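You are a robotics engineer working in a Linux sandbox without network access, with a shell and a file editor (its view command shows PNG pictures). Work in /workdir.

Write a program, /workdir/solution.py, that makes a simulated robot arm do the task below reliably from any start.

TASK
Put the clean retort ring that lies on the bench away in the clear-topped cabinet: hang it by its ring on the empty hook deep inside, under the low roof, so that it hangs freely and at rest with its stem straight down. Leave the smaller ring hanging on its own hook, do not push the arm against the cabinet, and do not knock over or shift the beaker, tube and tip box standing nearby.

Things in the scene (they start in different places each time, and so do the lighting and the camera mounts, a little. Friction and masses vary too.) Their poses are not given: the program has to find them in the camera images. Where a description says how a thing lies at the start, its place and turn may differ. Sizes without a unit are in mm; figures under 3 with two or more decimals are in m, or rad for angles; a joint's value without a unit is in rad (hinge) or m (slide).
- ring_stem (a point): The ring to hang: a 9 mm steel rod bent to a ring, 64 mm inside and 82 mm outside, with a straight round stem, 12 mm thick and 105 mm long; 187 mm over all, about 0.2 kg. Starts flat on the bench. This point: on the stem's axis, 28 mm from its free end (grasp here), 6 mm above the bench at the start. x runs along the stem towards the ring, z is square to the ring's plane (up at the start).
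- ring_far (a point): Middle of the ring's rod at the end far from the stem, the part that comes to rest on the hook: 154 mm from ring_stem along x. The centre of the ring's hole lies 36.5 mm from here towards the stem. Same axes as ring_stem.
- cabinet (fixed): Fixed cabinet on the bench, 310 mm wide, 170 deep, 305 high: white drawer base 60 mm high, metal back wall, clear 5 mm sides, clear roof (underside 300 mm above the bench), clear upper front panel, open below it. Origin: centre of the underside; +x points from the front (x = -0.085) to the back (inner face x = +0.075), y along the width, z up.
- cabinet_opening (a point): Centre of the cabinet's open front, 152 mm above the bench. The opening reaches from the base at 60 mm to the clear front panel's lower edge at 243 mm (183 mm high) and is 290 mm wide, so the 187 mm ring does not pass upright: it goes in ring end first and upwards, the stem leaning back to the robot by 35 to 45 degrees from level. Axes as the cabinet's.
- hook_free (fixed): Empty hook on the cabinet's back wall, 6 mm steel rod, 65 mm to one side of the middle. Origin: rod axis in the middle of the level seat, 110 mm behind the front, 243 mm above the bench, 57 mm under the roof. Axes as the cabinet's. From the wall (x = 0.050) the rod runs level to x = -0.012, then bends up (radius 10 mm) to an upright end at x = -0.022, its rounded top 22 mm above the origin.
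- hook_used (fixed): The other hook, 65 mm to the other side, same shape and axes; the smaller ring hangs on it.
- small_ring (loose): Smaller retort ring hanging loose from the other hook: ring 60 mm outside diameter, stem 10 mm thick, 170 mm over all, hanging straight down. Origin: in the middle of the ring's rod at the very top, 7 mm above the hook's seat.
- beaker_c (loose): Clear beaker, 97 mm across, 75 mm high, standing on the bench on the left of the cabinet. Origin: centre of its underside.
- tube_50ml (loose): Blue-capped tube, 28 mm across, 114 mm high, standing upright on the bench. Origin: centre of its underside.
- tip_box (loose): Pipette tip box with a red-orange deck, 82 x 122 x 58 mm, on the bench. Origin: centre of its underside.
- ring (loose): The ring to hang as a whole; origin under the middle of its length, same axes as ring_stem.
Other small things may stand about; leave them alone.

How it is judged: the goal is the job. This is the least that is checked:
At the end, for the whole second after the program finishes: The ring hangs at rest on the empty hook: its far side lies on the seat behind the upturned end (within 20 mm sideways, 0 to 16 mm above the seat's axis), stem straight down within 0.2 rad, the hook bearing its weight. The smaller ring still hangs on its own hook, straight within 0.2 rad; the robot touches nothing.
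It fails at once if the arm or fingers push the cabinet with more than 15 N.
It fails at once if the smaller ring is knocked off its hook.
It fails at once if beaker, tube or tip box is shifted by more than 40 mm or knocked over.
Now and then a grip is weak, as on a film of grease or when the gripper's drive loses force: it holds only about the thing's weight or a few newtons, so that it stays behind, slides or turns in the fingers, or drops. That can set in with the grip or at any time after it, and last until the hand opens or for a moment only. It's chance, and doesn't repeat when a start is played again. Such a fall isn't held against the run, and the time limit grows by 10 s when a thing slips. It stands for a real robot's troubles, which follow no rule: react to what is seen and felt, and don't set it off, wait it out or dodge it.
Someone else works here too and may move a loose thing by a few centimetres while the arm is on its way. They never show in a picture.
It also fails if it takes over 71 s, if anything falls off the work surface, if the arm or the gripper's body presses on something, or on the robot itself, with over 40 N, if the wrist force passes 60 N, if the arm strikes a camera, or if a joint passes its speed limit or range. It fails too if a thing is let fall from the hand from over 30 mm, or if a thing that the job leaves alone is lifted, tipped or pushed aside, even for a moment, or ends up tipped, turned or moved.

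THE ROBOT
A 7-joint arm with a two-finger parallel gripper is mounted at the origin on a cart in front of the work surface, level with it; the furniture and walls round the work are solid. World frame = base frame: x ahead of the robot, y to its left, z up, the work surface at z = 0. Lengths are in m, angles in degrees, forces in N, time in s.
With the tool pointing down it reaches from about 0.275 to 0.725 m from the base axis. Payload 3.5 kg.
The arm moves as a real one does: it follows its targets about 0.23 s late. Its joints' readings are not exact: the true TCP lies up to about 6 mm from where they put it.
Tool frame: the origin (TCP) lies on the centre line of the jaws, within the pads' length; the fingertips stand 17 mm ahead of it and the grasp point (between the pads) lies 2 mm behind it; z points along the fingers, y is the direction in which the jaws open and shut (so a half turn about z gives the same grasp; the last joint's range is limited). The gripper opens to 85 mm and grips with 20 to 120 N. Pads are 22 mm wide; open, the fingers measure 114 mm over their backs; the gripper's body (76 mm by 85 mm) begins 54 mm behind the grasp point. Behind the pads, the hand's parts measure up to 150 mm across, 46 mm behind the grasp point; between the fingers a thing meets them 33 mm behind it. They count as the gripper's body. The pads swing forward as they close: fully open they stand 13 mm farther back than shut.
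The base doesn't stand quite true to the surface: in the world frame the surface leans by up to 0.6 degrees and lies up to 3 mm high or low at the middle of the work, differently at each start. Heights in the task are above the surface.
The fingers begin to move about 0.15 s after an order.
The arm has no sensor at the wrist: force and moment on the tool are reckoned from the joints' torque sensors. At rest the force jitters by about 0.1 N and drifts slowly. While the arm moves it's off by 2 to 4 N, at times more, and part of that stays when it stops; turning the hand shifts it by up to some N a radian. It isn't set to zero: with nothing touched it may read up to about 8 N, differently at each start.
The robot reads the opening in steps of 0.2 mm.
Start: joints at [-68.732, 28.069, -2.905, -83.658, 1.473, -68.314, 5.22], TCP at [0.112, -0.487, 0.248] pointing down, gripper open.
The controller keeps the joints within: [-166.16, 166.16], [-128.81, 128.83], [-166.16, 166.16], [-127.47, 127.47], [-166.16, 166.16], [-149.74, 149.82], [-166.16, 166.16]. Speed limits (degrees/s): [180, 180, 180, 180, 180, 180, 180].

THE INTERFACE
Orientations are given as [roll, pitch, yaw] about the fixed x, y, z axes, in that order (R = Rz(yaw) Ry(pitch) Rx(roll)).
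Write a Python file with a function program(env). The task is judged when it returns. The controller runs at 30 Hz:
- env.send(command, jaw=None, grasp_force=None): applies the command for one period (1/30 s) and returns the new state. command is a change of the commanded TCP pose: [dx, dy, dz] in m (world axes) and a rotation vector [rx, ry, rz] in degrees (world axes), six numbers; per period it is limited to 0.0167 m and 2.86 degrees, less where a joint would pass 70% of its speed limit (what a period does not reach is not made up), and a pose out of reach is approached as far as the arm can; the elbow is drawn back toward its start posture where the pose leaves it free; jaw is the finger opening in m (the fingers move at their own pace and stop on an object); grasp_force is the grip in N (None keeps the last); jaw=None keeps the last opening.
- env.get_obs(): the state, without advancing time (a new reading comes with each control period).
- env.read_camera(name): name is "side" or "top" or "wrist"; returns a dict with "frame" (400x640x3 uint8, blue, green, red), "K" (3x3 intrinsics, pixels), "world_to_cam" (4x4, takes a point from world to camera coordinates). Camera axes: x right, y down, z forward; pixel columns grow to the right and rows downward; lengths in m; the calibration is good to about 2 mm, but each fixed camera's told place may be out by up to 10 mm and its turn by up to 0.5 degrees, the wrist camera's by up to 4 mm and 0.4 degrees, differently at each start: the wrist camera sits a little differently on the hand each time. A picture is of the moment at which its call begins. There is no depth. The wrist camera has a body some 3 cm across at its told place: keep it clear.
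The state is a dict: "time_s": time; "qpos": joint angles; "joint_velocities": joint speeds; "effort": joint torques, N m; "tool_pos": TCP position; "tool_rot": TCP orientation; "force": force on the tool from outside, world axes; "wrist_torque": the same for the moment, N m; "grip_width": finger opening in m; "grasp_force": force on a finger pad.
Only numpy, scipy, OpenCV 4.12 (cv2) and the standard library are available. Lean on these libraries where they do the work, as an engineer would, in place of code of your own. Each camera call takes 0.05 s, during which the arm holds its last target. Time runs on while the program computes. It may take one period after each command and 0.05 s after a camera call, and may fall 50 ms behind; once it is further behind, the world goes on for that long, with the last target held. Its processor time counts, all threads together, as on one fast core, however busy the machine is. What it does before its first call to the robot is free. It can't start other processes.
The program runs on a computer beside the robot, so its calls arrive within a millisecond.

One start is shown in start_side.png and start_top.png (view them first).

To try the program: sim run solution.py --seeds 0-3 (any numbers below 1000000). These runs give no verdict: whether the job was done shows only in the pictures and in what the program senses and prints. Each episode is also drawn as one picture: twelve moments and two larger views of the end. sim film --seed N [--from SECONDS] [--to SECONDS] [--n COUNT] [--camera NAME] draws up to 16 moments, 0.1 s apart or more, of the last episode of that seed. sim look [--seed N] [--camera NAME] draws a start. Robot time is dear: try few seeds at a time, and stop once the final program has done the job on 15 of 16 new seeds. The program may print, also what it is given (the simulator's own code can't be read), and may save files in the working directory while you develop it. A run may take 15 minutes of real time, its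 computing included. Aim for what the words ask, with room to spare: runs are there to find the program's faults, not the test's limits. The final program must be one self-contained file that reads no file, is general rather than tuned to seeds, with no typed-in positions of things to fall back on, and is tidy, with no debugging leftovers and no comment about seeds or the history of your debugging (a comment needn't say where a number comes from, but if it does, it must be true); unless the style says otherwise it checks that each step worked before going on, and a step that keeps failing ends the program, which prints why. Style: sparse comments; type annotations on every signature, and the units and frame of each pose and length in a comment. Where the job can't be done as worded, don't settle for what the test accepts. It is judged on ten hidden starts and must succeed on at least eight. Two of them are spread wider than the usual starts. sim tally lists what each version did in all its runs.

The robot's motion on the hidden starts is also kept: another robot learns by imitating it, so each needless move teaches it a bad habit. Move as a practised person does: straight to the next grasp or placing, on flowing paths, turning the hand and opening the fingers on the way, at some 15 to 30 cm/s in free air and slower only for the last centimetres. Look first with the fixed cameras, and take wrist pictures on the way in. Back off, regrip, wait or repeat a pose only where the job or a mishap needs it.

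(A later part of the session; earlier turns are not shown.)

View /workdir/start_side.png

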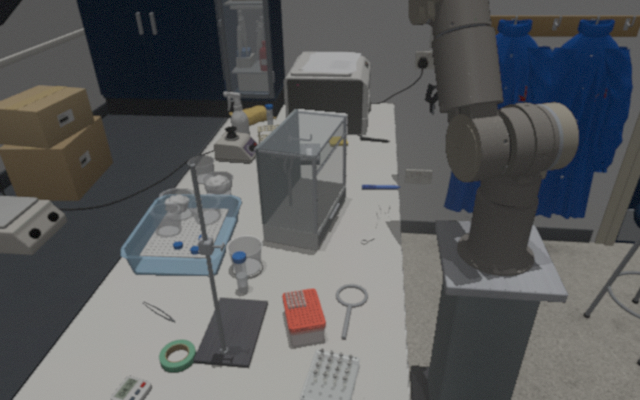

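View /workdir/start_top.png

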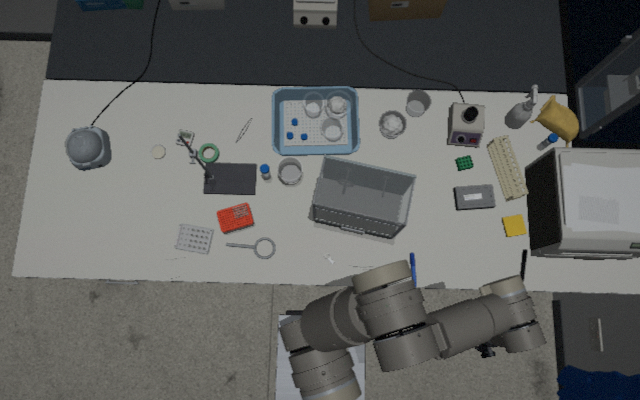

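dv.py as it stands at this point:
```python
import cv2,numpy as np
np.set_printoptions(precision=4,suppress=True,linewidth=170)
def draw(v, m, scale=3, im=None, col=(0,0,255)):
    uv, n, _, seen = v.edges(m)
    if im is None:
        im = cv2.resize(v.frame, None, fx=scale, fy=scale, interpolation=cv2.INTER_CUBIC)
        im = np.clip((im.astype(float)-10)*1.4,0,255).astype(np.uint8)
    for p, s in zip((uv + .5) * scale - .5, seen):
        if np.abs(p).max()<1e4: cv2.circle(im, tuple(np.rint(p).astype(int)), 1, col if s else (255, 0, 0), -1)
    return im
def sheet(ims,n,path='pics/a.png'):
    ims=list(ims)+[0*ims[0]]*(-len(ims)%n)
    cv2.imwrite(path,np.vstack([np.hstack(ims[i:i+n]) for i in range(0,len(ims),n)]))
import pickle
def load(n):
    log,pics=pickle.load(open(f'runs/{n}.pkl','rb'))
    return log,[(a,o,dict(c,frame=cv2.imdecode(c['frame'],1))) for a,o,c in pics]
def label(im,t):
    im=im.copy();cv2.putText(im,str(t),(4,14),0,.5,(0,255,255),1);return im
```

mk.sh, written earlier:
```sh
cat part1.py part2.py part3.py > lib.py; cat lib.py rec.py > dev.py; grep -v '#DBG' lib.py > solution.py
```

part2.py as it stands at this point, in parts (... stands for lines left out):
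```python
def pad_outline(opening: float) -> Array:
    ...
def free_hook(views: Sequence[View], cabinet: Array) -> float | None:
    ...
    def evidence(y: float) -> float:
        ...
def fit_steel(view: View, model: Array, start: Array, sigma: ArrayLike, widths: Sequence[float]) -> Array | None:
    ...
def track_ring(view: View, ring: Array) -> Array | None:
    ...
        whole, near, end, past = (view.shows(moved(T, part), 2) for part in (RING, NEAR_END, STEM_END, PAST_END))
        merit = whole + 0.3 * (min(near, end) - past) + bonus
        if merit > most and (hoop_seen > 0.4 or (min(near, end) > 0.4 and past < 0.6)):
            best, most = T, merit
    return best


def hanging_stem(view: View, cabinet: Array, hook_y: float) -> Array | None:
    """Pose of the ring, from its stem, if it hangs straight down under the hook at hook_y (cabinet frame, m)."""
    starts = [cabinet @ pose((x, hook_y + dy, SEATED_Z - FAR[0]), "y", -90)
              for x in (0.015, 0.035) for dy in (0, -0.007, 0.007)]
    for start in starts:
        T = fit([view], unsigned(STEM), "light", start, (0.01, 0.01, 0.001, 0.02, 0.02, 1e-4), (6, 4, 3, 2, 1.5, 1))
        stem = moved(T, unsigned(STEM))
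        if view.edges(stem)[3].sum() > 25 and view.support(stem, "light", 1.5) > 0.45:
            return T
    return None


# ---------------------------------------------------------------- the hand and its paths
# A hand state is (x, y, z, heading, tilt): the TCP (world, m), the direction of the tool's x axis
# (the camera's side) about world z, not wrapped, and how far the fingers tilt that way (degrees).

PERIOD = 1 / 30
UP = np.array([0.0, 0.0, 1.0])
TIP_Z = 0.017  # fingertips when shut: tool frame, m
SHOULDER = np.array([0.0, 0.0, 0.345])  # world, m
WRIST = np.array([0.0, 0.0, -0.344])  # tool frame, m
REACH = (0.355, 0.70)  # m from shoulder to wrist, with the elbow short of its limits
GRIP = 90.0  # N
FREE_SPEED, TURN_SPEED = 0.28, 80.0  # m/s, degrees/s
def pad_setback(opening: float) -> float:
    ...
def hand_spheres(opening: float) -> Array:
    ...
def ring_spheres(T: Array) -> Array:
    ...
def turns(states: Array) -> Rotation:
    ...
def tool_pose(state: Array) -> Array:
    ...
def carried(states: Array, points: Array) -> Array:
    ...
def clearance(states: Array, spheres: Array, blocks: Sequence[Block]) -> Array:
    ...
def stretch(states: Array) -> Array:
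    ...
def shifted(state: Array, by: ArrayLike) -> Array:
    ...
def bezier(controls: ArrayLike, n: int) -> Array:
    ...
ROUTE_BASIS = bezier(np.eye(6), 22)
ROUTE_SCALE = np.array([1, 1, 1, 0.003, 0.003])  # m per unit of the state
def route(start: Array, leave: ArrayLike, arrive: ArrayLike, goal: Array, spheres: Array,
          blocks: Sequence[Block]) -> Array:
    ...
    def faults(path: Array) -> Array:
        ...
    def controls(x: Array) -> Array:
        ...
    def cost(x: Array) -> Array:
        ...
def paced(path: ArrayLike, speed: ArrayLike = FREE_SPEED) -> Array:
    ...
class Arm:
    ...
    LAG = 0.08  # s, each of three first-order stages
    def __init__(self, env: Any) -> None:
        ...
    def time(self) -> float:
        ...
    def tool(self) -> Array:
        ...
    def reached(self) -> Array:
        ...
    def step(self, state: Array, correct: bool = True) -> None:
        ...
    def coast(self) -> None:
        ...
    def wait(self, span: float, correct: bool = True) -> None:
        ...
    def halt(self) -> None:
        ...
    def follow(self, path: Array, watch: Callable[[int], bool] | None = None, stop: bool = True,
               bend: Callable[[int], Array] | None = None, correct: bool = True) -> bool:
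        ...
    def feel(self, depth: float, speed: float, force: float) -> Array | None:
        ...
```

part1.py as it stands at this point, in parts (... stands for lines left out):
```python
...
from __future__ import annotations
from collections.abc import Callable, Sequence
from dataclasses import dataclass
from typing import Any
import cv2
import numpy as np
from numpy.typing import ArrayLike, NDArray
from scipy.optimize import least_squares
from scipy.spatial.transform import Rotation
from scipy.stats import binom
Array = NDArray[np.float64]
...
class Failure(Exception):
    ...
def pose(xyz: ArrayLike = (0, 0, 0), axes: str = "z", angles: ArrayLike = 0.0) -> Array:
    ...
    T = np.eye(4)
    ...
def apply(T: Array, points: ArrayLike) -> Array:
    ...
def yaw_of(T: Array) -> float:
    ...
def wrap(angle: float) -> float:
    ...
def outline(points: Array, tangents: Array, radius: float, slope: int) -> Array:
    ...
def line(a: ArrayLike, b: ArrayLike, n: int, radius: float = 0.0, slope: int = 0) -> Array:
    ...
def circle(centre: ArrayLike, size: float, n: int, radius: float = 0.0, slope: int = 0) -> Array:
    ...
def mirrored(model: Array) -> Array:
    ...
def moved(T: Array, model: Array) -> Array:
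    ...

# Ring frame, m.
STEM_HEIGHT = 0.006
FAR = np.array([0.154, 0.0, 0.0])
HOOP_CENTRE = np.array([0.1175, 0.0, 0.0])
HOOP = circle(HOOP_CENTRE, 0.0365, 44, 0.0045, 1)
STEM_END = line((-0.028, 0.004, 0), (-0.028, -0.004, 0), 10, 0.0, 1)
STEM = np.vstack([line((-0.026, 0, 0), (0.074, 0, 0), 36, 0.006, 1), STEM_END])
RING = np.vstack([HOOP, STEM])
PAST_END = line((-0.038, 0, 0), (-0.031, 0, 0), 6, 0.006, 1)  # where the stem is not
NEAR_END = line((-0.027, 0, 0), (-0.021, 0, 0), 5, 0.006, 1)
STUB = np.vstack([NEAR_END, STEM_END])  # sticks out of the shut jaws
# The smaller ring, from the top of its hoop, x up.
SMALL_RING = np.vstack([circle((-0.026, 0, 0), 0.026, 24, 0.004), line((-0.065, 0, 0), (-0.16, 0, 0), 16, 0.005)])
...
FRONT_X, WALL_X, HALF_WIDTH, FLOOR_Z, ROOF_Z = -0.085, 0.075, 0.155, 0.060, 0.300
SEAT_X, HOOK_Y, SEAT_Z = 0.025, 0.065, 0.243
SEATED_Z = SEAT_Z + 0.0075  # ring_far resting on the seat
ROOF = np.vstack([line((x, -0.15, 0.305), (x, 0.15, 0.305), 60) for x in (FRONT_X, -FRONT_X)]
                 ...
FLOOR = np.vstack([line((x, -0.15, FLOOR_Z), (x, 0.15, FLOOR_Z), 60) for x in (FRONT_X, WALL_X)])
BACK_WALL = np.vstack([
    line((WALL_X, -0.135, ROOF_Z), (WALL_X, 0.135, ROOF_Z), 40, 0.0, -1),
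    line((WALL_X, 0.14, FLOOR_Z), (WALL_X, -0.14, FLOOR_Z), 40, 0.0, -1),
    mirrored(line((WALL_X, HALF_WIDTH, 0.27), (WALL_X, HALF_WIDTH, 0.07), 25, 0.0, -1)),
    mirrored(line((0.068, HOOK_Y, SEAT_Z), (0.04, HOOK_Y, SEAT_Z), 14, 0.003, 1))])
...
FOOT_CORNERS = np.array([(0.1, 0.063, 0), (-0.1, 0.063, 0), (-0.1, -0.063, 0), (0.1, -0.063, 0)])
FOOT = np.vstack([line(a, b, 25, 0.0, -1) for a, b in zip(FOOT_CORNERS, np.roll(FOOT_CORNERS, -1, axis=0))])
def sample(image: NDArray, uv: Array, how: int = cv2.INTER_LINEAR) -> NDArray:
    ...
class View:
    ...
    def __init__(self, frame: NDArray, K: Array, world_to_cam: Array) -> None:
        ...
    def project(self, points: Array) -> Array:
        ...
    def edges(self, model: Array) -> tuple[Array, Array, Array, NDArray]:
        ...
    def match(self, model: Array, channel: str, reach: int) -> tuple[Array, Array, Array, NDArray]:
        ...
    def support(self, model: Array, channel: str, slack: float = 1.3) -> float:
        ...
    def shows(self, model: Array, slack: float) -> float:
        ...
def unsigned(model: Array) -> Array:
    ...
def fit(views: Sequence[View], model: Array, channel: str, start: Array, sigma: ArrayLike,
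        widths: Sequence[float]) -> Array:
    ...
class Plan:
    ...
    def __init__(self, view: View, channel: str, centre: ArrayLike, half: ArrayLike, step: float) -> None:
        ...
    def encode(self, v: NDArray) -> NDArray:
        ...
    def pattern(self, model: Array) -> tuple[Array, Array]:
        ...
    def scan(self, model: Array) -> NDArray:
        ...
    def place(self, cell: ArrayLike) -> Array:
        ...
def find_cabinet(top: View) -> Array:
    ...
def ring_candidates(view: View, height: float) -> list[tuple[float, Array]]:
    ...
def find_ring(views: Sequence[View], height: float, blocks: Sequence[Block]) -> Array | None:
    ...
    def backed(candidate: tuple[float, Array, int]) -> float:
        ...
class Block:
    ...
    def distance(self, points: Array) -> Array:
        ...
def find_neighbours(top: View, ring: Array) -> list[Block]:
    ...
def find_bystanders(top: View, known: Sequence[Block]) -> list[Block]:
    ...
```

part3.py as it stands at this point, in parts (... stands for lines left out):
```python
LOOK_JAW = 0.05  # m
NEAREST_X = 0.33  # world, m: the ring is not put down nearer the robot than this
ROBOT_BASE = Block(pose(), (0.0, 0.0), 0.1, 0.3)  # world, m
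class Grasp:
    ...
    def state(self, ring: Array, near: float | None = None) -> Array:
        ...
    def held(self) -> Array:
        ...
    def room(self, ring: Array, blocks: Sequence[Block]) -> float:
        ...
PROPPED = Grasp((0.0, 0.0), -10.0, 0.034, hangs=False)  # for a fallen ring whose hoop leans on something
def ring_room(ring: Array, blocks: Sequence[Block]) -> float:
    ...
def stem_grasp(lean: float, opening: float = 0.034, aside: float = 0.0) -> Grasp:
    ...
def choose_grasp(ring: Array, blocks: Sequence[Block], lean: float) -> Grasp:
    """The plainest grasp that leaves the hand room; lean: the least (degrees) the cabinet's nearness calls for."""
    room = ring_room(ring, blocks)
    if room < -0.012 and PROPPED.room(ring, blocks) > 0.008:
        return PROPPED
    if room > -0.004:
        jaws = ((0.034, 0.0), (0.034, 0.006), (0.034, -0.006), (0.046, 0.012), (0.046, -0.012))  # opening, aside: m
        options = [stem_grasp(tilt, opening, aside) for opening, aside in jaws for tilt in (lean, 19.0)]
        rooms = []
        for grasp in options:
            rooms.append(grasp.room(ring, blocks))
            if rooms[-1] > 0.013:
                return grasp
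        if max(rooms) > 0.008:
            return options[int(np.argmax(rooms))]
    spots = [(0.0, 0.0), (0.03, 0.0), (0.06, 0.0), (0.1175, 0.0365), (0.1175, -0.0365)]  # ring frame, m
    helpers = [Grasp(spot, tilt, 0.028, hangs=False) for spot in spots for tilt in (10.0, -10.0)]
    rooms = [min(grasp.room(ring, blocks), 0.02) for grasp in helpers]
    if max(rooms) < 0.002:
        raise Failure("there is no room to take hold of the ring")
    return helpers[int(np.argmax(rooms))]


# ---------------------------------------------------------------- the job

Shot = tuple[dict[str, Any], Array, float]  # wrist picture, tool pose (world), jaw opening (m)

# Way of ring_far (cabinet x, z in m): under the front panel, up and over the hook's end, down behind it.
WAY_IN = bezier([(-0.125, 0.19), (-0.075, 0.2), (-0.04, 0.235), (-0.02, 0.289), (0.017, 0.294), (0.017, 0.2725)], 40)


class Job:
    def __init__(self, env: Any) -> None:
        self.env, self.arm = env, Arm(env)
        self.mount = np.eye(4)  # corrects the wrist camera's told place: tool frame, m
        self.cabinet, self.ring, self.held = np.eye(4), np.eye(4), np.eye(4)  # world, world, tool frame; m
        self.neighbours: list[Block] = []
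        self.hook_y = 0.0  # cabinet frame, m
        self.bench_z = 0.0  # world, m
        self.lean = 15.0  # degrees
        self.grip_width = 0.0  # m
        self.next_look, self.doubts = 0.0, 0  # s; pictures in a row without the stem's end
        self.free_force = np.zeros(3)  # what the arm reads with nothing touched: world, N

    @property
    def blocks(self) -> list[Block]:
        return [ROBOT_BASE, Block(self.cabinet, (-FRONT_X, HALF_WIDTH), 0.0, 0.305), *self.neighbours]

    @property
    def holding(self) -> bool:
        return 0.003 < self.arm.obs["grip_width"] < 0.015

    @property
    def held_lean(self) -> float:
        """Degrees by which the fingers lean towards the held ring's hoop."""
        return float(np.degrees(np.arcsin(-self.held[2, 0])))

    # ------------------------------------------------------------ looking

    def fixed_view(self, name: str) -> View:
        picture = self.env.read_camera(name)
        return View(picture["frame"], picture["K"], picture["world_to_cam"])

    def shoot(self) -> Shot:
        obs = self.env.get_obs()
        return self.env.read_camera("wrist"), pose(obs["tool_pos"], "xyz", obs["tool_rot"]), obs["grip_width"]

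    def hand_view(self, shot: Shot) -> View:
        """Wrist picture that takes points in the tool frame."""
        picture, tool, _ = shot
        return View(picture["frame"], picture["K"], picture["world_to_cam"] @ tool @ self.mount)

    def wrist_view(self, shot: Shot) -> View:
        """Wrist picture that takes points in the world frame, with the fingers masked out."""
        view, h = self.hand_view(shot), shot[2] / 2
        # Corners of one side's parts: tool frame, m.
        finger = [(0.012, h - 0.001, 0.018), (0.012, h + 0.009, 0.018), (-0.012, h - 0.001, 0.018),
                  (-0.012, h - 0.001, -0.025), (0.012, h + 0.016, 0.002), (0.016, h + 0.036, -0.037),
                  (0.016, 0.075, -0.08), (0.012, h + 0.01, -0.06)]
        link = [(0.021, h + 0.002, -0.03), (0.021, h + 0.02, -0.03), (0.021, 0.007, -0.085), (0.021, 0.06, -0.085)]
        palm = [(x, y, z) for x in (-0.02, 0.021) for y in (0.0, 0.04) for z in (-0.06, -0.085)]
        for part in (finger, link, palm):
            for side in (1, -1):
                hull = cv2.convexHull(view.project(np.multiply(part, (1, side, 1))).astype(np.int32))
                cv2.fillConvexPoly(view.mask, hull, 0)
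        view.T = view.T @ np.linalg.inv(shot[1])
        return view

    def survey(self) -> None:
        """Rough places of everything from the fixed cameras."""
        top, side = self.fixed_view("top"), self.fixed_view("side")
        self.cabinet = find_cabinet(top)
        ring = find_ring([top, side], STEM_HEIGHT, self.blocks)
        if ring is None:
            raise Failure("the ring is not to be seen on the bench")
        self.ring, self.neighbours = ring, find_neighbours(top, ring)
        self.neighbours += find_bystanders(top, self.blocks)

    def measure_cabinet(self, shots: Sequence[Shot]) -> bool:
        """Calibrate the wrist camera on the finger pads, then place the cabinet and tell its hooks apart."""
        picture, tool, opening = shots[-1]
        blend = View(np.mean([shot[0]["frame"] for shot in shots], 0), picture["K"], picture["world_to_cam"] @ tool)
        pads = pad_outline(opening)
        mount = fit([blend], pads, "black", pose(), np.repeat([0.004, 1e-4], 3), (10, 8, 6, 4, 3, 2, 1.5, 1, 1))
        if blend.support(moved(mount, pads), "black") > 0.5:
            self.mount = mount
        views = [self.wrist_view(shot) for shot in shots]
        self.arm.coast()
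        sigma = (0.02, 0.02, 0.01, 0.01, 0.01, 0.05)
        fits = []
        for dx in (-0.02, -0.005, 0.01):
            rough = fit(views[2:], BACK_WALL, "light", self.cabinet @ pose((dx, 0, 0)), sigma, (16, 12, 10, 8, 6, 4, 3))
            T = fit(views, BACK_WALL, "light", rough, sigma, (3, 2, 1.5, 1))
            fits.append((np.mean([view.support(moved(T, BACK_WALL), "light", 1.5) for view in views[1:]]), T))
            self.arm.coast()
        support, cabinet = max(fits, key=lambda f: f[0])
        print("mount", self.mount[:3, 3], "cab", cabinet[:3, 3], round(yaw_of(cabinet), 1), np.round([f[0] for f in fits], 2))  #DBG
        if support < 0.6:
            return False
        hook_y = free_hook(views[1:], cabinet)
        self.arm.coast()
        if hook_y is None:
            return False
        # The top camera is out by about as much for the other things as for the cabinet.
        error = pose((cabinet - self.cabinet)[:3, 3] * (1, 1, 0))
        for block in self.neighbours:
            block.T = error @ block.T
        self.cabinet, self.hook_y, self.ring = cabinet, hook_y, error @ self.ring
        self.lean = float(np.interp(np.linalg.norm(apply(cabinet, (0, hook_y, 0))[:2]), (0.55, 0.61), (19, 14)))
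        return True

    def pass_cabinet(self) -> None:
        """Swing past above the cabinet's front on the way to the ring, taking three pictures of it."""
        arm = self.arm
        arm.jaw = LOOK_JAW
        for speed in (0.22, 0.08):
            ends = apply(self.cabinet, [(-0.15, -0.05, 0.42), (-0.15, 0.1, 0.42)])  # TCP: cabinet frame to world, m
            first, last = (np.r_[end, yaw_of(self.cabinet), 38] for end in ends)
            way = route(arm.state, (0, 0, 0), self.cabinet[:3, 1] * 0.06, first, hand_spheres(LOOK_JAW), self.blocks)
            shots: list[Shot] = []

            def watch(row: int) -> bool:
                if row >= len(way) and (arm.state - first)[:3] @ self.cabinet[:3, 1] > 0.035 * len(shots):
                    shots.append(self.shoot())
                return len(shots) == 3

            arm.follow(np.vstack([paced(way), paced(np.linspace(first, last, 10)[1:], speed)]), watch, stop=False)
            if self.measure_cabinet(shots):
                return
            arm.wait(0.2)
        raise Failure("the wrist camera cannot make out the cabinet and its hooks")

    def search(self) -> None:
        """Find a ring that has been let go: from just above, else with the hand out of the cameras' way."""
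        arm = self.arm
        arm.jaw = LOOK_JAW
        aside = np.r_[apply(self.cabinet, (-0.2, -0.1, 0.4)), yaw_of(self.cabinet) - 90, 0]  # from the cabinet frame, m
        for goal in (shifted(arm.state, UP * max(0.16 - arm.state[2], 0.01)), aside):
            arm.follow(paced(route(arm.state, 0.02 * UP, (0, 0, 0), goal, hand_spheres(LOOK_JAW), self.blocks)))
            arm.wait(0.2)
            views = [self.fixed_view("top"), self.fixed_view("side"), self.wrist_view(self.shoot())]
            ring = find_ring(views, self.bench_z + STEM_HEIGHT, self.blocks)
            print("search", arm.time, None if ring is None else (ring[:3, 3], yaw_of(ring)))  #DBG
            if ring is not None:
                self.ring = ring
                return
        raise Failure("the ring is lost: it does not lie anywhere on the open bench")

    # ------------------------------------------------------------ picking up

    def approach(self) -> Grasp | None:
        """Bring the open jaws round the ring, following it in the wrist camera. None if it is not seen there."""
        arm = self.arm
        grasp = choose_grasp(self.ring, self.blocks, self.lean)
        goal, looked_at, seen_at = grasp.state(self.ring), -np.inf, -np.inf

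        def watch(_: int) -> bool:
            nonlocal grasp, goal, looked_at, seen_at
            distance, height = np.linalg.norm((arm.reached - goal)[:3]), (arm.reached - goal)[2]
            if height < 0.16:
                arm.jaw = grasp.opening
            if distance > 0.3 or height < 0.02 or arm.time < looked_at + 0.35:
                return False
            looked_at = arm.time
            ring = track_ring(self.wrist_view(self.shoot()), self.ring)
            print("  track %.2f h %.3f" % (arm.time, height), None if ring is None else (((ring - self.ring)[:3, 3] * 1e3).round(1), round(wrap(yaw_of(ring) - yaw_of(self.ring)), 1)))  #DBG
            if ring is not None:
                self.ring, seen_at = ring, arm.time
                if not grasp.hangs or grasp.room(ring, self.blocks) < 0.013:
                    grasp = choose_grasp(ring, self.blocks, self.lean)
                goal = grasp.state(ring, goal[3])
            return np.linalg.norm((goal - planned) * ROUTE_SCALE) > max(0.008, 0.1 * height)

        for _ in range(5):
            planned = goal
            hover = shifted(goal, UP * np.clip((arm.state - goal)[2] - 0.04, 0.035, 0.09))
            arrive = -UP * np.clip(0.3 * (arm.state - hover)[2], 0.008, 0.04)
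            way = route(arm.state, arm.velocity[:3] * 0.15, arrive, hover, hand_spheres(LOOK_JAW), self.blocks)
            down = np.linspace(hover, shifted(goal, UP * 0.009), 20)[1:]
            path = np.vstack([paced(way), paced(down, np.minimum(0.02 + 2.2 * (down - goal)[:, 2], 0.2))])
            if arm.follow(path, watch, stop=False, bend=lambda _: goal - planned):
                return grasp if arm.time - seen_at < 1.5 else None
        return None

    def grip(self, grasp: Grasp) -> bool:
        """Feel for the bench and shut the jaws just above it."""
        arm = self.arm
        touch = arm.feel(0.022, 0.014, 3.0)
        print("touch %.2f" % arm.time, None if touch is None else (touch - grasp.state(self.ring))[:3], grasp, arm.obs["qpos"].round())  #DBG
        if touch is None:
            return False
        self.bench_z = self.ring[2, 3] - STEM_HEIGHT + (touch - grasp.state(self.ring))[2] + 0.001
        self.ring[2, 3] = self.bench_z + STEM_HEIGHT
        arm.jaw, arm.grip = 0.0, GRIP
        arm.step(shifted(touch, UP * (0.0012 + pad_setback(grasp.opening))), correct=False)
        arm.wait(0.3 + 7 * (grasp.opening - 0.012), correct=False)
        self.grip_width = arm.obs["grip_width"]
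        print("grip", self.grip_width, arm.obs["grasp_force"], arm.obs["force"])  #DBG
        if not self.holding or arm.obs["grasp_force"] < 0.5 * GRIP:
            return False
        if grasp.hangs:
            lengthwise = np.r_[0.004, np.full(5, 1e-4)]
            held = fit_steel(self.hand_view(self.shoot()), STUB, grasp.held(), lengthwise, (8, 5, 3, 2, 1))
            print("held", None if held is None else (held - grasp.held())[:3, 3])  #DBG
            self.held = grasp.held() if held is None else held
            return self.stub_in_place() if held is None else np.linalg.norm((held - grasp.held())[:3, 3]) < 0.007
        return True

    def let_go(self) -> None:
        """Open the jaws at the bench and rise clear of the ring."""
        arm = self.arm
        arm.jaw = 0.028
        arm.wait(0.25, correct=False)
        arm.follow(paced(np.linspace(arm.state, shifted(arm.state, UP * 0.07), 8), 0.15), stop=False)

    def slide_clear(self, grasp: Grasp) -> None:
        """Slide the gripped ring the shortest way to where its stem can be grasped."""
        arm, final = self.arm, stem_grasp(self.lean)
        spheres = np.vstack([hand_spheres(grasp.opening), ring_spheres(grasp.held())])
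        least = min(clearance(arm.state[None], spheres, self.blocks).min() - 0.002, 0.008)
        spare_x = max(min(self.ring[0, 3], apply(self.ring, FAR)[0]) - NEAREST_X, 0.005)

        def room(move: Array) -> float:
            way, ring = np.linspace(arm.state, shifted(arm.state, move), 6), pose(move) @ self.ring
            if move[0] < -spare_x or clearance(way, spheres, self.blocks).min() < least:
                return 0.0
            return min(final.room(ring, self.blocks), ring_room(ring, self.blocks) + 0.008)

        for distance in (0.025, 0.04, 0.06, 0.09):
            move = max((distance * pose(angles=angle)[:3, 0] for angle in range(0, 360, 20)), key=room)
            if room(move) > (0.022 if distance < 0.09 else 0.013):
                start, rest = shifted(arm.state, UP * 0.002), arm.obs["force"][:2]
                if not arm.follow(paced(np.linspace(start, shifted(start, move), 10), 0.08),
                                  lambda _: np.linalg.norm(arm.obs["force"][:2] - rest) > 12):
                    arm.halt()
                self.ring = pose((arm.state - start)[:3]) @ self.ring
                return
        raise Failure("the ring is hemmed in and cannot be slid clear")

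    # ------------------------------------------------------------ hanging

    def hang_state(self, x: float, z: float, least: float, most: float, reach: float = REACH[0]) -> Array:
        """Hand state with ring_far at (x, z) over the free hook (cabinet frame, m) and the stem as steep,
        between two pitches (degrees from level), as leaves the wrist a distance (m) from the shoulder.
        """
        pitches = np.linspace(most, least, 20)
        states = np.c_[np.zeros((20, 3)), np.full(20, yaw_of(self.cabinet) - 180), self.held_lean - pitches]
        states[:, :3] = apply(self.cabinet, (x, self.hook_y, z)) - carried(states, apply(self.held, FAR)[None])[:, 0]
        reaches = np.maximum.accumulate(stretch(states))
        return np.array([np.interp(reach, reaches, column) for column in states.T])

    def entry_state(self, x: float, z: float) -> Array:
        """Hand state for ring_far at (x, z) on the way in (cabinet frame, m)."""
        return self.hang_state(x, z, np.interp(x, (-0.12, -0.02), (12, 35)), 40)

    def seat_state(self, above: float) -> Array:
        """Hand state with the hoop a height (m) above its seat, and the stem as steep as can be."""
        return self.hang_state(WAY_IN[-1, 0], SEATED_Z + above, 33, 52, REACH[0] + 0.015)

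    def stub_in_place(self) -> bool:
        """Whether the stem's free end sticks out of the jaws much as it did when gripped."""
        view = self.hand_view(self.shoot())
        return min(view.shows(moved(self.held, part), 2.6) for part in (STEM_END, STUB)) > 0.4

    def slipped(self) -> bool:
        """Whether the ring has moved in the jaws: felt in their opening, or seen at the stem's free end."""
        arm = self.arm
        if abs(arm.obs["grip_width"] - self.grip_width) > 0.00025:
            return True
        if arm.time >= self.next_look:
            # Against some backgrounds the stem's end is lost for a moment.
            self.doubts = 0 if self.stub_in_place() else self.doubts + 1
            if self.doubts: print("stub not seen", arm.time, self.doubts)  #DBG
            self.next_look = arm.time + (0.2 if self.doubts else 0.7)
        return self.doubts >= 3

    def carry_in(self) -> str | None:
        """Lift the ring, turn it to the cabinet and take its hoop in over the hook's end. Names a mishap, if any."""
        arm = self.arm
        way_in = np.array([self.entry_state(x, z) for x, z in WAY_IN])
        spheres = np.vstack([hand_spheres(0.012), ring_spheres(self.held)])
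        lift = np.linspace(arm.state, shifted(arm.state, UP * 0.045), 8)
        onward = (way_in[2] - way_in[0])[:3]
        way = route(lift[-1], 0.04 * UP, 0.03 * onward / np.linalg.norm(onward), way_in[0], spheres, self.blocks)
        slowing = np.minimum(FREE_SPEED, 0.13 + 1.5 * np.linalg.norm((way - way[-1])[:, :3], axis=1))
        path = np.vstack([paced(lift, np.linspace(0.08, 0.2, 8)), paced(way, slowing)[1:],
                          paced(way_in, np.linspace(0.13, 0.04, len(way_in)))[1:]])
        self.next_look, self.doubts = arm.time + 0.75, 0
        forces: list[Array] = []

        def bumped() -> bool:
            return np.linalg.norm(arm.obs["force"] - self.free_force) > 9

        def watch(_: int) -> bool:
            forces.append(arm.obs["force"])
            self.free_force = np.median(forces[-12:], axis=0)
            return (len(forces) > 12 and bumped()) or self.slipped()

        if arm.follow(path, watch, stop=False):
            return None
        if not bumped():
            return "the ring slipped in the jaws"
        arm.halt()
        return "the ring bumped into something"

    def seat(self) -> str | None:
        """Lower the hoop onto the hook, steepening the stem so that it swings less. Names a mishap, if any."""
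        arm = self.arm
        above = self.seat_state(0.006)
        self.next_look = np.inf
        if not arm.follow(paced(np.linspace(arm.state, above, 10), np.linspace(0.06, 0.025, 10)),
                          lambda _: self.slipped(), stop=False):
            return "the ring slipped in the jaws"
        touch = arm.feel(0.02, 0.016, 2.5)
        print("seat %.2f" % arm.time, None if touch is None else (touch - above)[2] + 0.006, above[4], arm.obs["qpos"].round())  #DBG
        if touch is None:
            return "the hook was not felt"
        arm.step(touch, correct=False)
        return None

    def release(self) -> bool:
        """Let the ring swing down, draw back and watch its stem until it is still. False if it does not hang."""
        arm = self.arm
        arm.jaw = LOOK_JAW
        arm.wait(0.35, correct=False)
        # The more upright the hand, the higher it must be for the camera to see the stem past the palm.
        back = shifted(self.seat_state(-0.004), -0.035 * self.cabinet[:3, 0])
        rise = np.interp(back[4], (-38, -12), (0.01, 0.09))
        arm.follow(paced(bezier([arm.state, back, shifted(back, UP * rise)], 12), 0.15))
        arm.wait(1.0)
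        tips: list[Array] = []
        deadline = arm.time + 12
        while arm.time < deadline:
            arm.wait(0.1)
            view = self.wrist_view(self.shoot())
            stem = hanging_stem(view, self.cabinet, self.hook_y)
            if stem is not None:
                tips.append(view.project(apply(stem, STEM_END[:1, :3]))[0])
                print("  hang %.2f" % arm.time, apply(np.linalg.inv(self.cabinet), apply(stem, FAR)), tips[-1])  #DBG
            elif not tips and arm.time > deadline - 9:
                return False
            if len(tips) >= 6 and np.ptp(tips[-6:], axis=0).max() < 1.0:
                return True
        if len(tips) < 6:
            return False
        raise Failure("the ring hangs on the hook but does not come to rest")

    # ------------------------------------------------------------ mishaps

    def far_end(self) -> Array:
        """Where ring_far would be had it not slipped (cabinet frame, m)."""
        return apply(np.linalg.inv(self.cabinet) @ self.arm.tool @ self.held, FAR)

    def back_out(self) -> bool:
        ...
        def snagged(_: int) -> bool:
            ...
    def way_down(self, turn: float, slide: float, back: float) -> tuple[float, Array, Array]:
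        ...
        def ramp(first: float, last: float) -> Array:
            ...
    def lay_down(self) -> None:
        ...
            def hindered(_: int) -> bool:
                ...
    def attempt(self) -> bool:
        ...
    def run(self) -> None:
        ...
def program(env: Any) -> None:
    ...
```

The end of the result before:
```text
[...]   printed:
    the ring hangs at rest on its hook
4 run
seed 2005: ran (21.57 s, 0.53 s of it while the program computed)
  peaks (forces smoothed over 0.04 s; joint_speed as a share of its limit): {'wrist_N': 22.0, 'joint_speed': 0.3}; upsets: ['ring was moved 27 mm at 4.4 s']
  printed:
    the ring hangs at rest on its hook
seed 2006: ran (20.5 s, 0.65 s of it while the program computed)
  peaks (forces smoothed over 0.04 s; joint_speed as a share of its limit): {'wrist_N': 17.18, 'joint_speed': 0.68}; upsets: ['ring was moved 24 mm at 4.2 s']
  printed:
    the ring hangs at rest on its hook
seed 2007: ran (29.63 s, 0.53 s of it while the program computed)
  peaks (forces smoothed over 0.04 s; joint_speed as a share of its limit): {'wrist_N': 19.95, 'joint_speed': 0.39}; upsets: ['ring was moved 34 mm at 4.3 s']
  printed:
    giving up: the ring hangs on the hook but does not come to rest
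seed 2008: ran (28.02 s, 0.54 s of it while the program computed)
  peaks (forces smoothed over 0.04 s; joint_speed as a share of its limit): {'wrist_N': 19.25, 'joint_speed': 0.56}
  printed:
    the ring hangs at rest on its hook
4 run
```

```bash
cd /workdir && sim film --seed 2007 --camera wrist --from 20 --to 28 --n 6; sim film --seed 2008 --camera wrist --from 20 --to 27 --n 6; ls -t pics | head -12
```

```text
picture: /workdir/pics/part_9_2007.png
picture: /workdir/pics/part_10_2008.png
part_10_2008.png
part_9_2007.png
film_45_2008.png
film_45_2007.png
film_45_2006.png
film_45_2005.png
film_41_2004.png
film_41_2003.png
film_41_2002.png
film_41_2001.png
film_37_1004.png
film_37_1003.png
```

View /workdir/pics/part_9_2007.png

View /workdir/pics/film_45_2008.png

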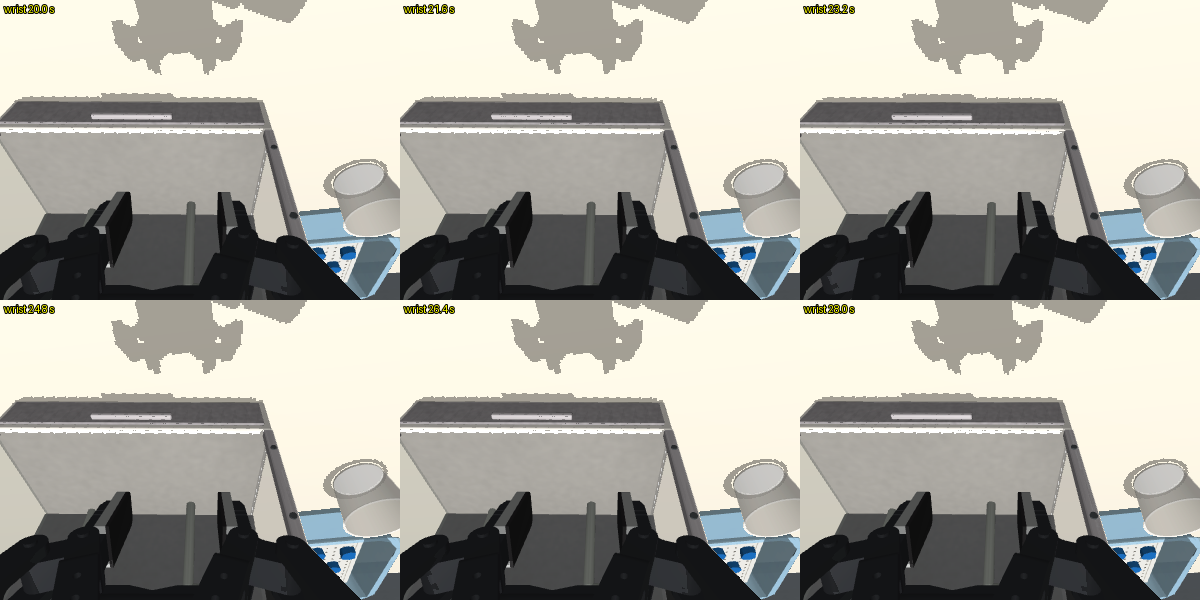

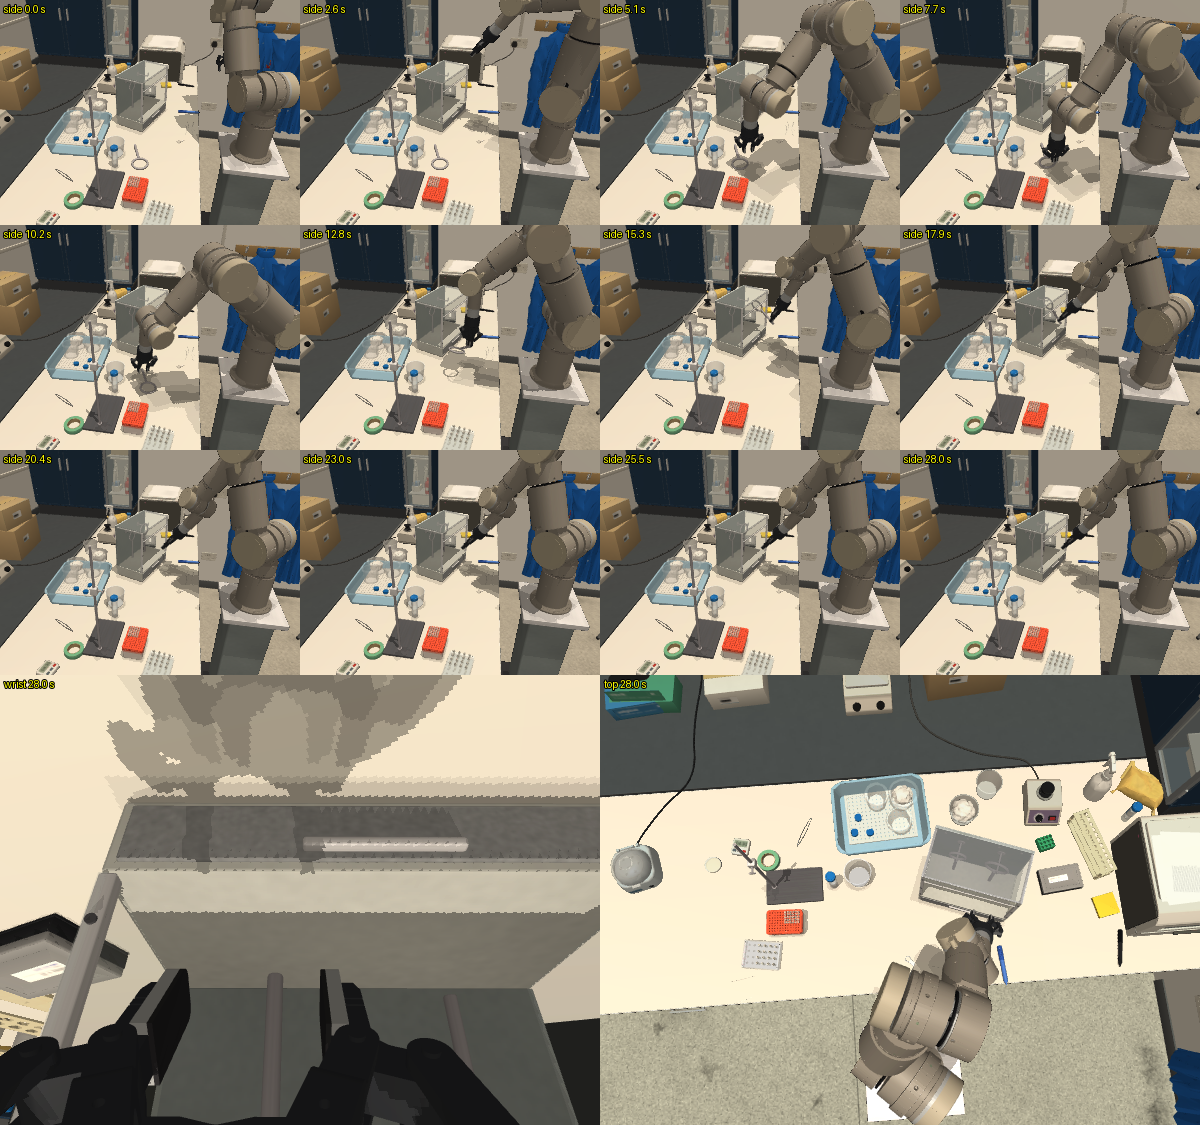

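```bash
cd /workdir && sim run dev.py --seeds 2007 | grep -E "hang|saved|seed" | awk 'NR<26 || !/  hang/'; cat > t22.py <<'E'
from lib import *
from dv import *
import glob,os
for f in sorted(glob.glob('runs/*.pkl'),key=os.path.getmtime)[-12:]:
    log,pics=load(f[5:-4])
    t0=max([o['time_s'] for o,c,j in log if j==0]+[0])
    P=[(o,c) for a,o,c in pics if a=='wrist' and o['time_s']>t0]
    if len(P)<6: continue
    I=[cv2.GaussianBlur(np.log(c['frame'].astype(np.float32).mean(2)+30),(0,0),1.5)[235:375,265:345] for o,c in P]
    print(f,' '.join('%.0f'%(1e3*np.abs(b-a-np.median(b-a)).max()) for a,b in zip(I,I[1:40])))
E
python3 t22.py
```

```text
seed 2007: ran (28.22 s, 1.1 s of it while the program computed)
    touch 6.49 [-0.0001  0.0001 -0.    ] Grasp(spot=(-0.0034508644448027186, 0.0), lean=14.450864444802718, opening=0.034, aside=0.0, hangs=True) [  30.   48.    1. -103.  -29.  -20.   65.]
      hang 16.29 [0.0543 0.0562 0.2508] [304.9083 285.8359]
      hang 16.44 [0.0257 0.069  0.2506] [313.9778 268.635 ]
      hang 16.59 [0.0211 0.0665 0.2505] [312.3251 265.6821]
      hang 16.89 [0.0546 0.0556 0.2508] [303.6896 286.7128]
      hang 18.24 [0.0257 0.0669 0.2505] [313.5534 270.0132]
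      hang 18.99 [0.0257 0.0668 0.2505] [313.4077 269.2792]
      hang 22.44 [0.0257 0.0669 0.2505] [313.7604 269.716 ]
      hang 23.94 [0.0256 0.0669 0.2505] [313.3844 269.5286]
      hang 25.89 [0.0257 0.067  0.2505] [313.6387 269.9098]
      hang 26.19 [0.0258 0.067  0.2505] [313.6068 269.9094]
    the ring hangs at rest on its hook
    saved 12197
seed 2007 drawn, picture: /workdir/pics/film_46_2007.png
runs/22523.pkl 320 319 327 294 301 310 286 293 206 283 151 243 73 183 15 96 15 13 11 107 174
runs/82404.pkl 485 263 463 161 444 44 356 102 211 56 42 41 79 38
runs/75636.pkl 10 13 39 25 81
runs/50028.pkl 239 210 240 206 233 222 227 210 189 205 147 186 85 156 38 99 8 25 8 8 8
runs/45969.pkl 120 142 83 123 82 99 82 53 48 12 11 39 21 14
runs/68863.pkl 471 497 491 480 415 494 358 478 214 476 86 455 31 396 94 316 98 165 83 30 12 13 31
runs/26642.pkl 165 158 161 105 163 63 129 26 89 17 30 19 14 17
runs/66530.pkl 97 149 93 137 89 121 80 70 60 25 19 10 10 11 11
runs/12197.pkl 346 438 347 320 352 162 175 38 31 13 17 13 15 13 20 11 16 15 108 48 83 38 14 14 17 14 17 13 15 14 17 15 47 50 33 14 12 16 15
```

```bash
cd /workdir && python3 - <<'E'
s=open('part2.py').read()
a=s.index("def hanging_stem("); b=s.index("# ---------------------------------------------------------------- the hand and")
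s=s[:a]+'''def stem_support(view: View, hanging: Array) -> float:
    """Support for the sides of a stem hanging straight down, near the ring pose (world, m) expected for it."""
    sides, sigma = unsigned(STEM_SIDES), (0.01, 0.01, 0.001, 0.02, 0.02, 1e-4)
    fits = [moved(fit([view], sides, "light", hanging @ pose((0, dy, 0)), sigma, (4, 3, 2, 1.5, 1)), sides)
            for dy in (-0.009, -0.003, 0.003, 0.009)]
    return max((view.support(model, "light", 2) for model in fits if view.edges(model)[3].sum() > 16), default=0.0)


'''+s[b:]
open('part2.py','w').write(s)
s=open('part1.py').read()
s=s.replace("STEM = np.vstack([line((-0.026, 0, 0), (0.074, 0, 0), 36, 0.006, 1), STEM_END])","STEM_SIDES = line((-0.026, 0, 0), (0.074, 0, 0), 36, 0.006, 1)\nSTEM = np.vstack([STEM_SIDES, STEM_END])")
open('part1.py','w').write(s)
s=open('part3.py').read()
a=s.index("        arm.wait(1.0)\n"); b=s.index("    # ------------------------------------------------------------ mishaps")
s=s[:a]+'''        arm.wait(1.0, correct=False)
        hanging = self.cabinet @ pose((SEAT_X, self.hook_y, SEATED_Z - FAR[0]), "y", -90)  # world, m
        u, v = self.wrist_view(self.shoot()).project(apply(hanging, STEM_END[:1, :3]))[0]
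        patches: list[NDArray] = []
        deadline = arm.time + 10
        while arm.time < deadline:
            arm.wait(0.1, correct=False)
            view = self.wrist_view(self.shoot())
            patch = cv2.GaussianBlur(np.log(cv2.getRectSubPix(view.channels["light"], (56, 90), (u, v + 20))), (0, 0), 1.5)
            patches.append(patch - np.median(patch))
            print("  hang %.2f" % arm.time, np.ptp(patches[-5:], axis=0).max().round(3), round(stem_support(view, hanging), 2))  #DBG
            if len(patches) >= 5 and np.ptp(patches[-5:], axis=0).max() < 0.04:
                return stem_support(view, hanging) > 0.2
        raise Failure("the ring does not come to rest on the hook")

'''+s[b:]
s=s.replace('''            patch = cv2.GaussianBlur(np.log(cv2.getRectSubPix(view.channels["light"], (56, 90), (u, v + 20))), (0, 0), 1.5)
''','''            patch = np.log(cv2.getRectSubPix(view.channels["light"], (56, 90), (u, v + 20)))
            patch = cv2.GaussianBlur(patch, (0, 0), 1.5)
''')
open('part3.py','w').write(s)
E
sh mk.sh; cat > t23.py <<'E'
from lib import *
from dv import *
import glob,os
for f in sorted(glob.glob('runs/*.pkl'),key=os.path.getmtime)[5:]:
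    log,pics=load(f[5:-4])
    t0=max([o['time_s'] for o,c,j in log if j==0]+[0])
    sh=lambda o,c:(c,pose(o['tool_pos'],'xyz',o['tool_rot']),o['grip_width'])
    P=[sh(o,c) for a,o,c in pics if a=='wrist' and o['time_s']>t0]
    if len(P)<6: continue
    c=pics[0][2];c0=find_cabinet(View(c['frame'],c['K'],c['world_to_cam']))
    shots=[sh(o,c) for a,o,c in pics[2:5]]
    j=Job.__new__(Job);j.mount=np.eye(4);j.cabinet=c0;j.neighbours=[];j.ring=np.eye(4)
    class A: coast=lambda s:None
    j.arm=A()
    import io,contextlib
    with contextlib.redirect_stdout(io.StringIO()): j.measure_cabinet(shots)
    H=j.cabinet@pose((SEAT_X,j.hook_y,SEATED_Z-FAR[0]),'y',-90)
    V=[j.wrist_view(s) for s in P[:40]];u,v=V[0].project(apply(H,STEM_END[:1,:3]))[0]
    Q=[cv2.GaussianBlur(np.log(cv2.getRectSubPix(w.channels['light'],(56,90),(u,v+20))),(0,0),1.5) for w in V];Q=[q-np.median(q) for q in Q]
    null=stem_support(V[-1],j.cabinet@pose((SEAT_X,j.hook_y-.034,SEATED_Z-FAR[0]),'y',-90))
    print(f,'support',np.round([stem_support(w,H) for w in V[-3:]],2),'empty wall',round(null,2),'|',' '.join('%.0f'%(1e3*np.ptp(Q[i-5:i],axis=0).max()) for i in range(5,len(Q)+1)))
E
python3 t23.py
```

```text
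runs/5.pkl support [0.55 0.55 0.55] empty wall 0.04 | 304 304 288 278 274 251 251 182 182 60 60 19 18
runs/6.pkl support [0. 0. 0.] empty wall 0.0 | 193 169 137 110 100 34 24 22 25 25 28 34 34 34 59 52 67 67 22 20 19 18 34 35 40 45 17 23 49 49 49 36 23 24 26 17
runs/23818.pkl support [0.9 0.9 0.9] empty wall 0.04 | 100 91 93 93 91 32
runs/79935.pkl support [0.88 0.88 0.88] empty wall 0.04 | 347 347 347 328 328 285 285 119 116 54 36
runs/93604.pkl support [0.88 0.88 0.88] empty wall 0.02 | 293 293 254 243 210 172 161 57 58
runs/22523.pkl support [0.88 0.88 0.88] empty wall 0.45 | 348 345 345 336 336 333 333 318 318 291 291 231 213 168 105 94 58 66
runs/82404.pkl support [0.71 0.71 0.71] empty wall 0.03 | 497 497 461 461 431 383 383 231 231 71 71
runs/75636.pkl support [0.71 0.71 0.71] empty wall 0.01 | 39 67
runs/50028.pkl support [0.75 0.75 0.75] empty wall 0.02 | 250 248 248 243 243 240 240 234 234 221 221 187 187 143 121 92 28 28
runs/45969.pkl support [0.85 0.85 0.85] empty wall 0.02 | 144 122 114 114 96 96 72 72 37 12 6
runs/68863.pkl support [0.81 0.81 0.81] empty wall 0.03 | 518 515 515 509 509 507 507 493 493 474 467 445 414 414 347 347 214 214 73 37
runs/26642.pkl support [0.87 0.87 0.87] empty wall 0.02 | 182 182 174 174 153 153 118 102 82 29 29
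runs/66530.pkl support [0.85 0.85 0.85] empty wall 0.02 | 160 160 138 138 126 126 98 98 51 35 16 5
runs/12197.pkl support [0.8  0.77 0.77] empty wall 0.03 | 488 488 456 456 320 277 154 61 28 5 4 16 17 17 17 87 90 89 89 77 77 34 5 5 4 4 4 13 14 43 43 43 42 31 14 5
```

```bash
cd /workdir && sed -i 's/stem_support(view, hanging) > 0.2/stem_support(view, hanging) > 0.3/' part3.py && sh mk.sh; awk 'length>120{print FILENAME": "FNR": "length}' solution.py; python3 -m pyflakes solution.py; grep -c DBG solution.py; md5sum solution.py; sim run solution.py --seeds 2007,3001-3003 | grep -v drawn
```

```text
0
9841f7721b0a29400fec5e99340c7072  solution.py
seed 2007: ran (19.33 s, 0.53 s of it while the program computed)
  peaks (forces smoothed over 0.04 s; joint_speed as a share of its limit): {'wrist_N': 20.2, 'joint_speed': 0.39}; upsets: ['ring was moved 34 mm at 4.3 s']
  printed:
    the ring hangs at rest on its hook
seed 3001: ran (21.2 s, 0.5 s of it while the program computed)
  peaks (forces smoothed over 0.04 s; joint_speed as a share of its limit): {'wrist_N': 13.67, 'joint_speed': 0.68}
  printed:
    the ring hangs at rest on its hook
seed 3002: ran (24.18 s, 0.45 s of it while the program computed)
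  peaks (forces smoothed over 0.04 s; joint_speed as a share of its limit): {'wrist_N': 15.93, 'joint_speed': 0.56}
  printed:
    the ring hangs at rest on its hook
seed 3003: ran (22.76 s, 0.44 s of it while the program computed)
  peaks (forces smoothed over 0.04 s; joint_speed as a share of its limit): {'wrist_N': 20.56, 'joint_speed': 0.44}
  printed:
    the ring hangs at rest on its hook
4 run
```

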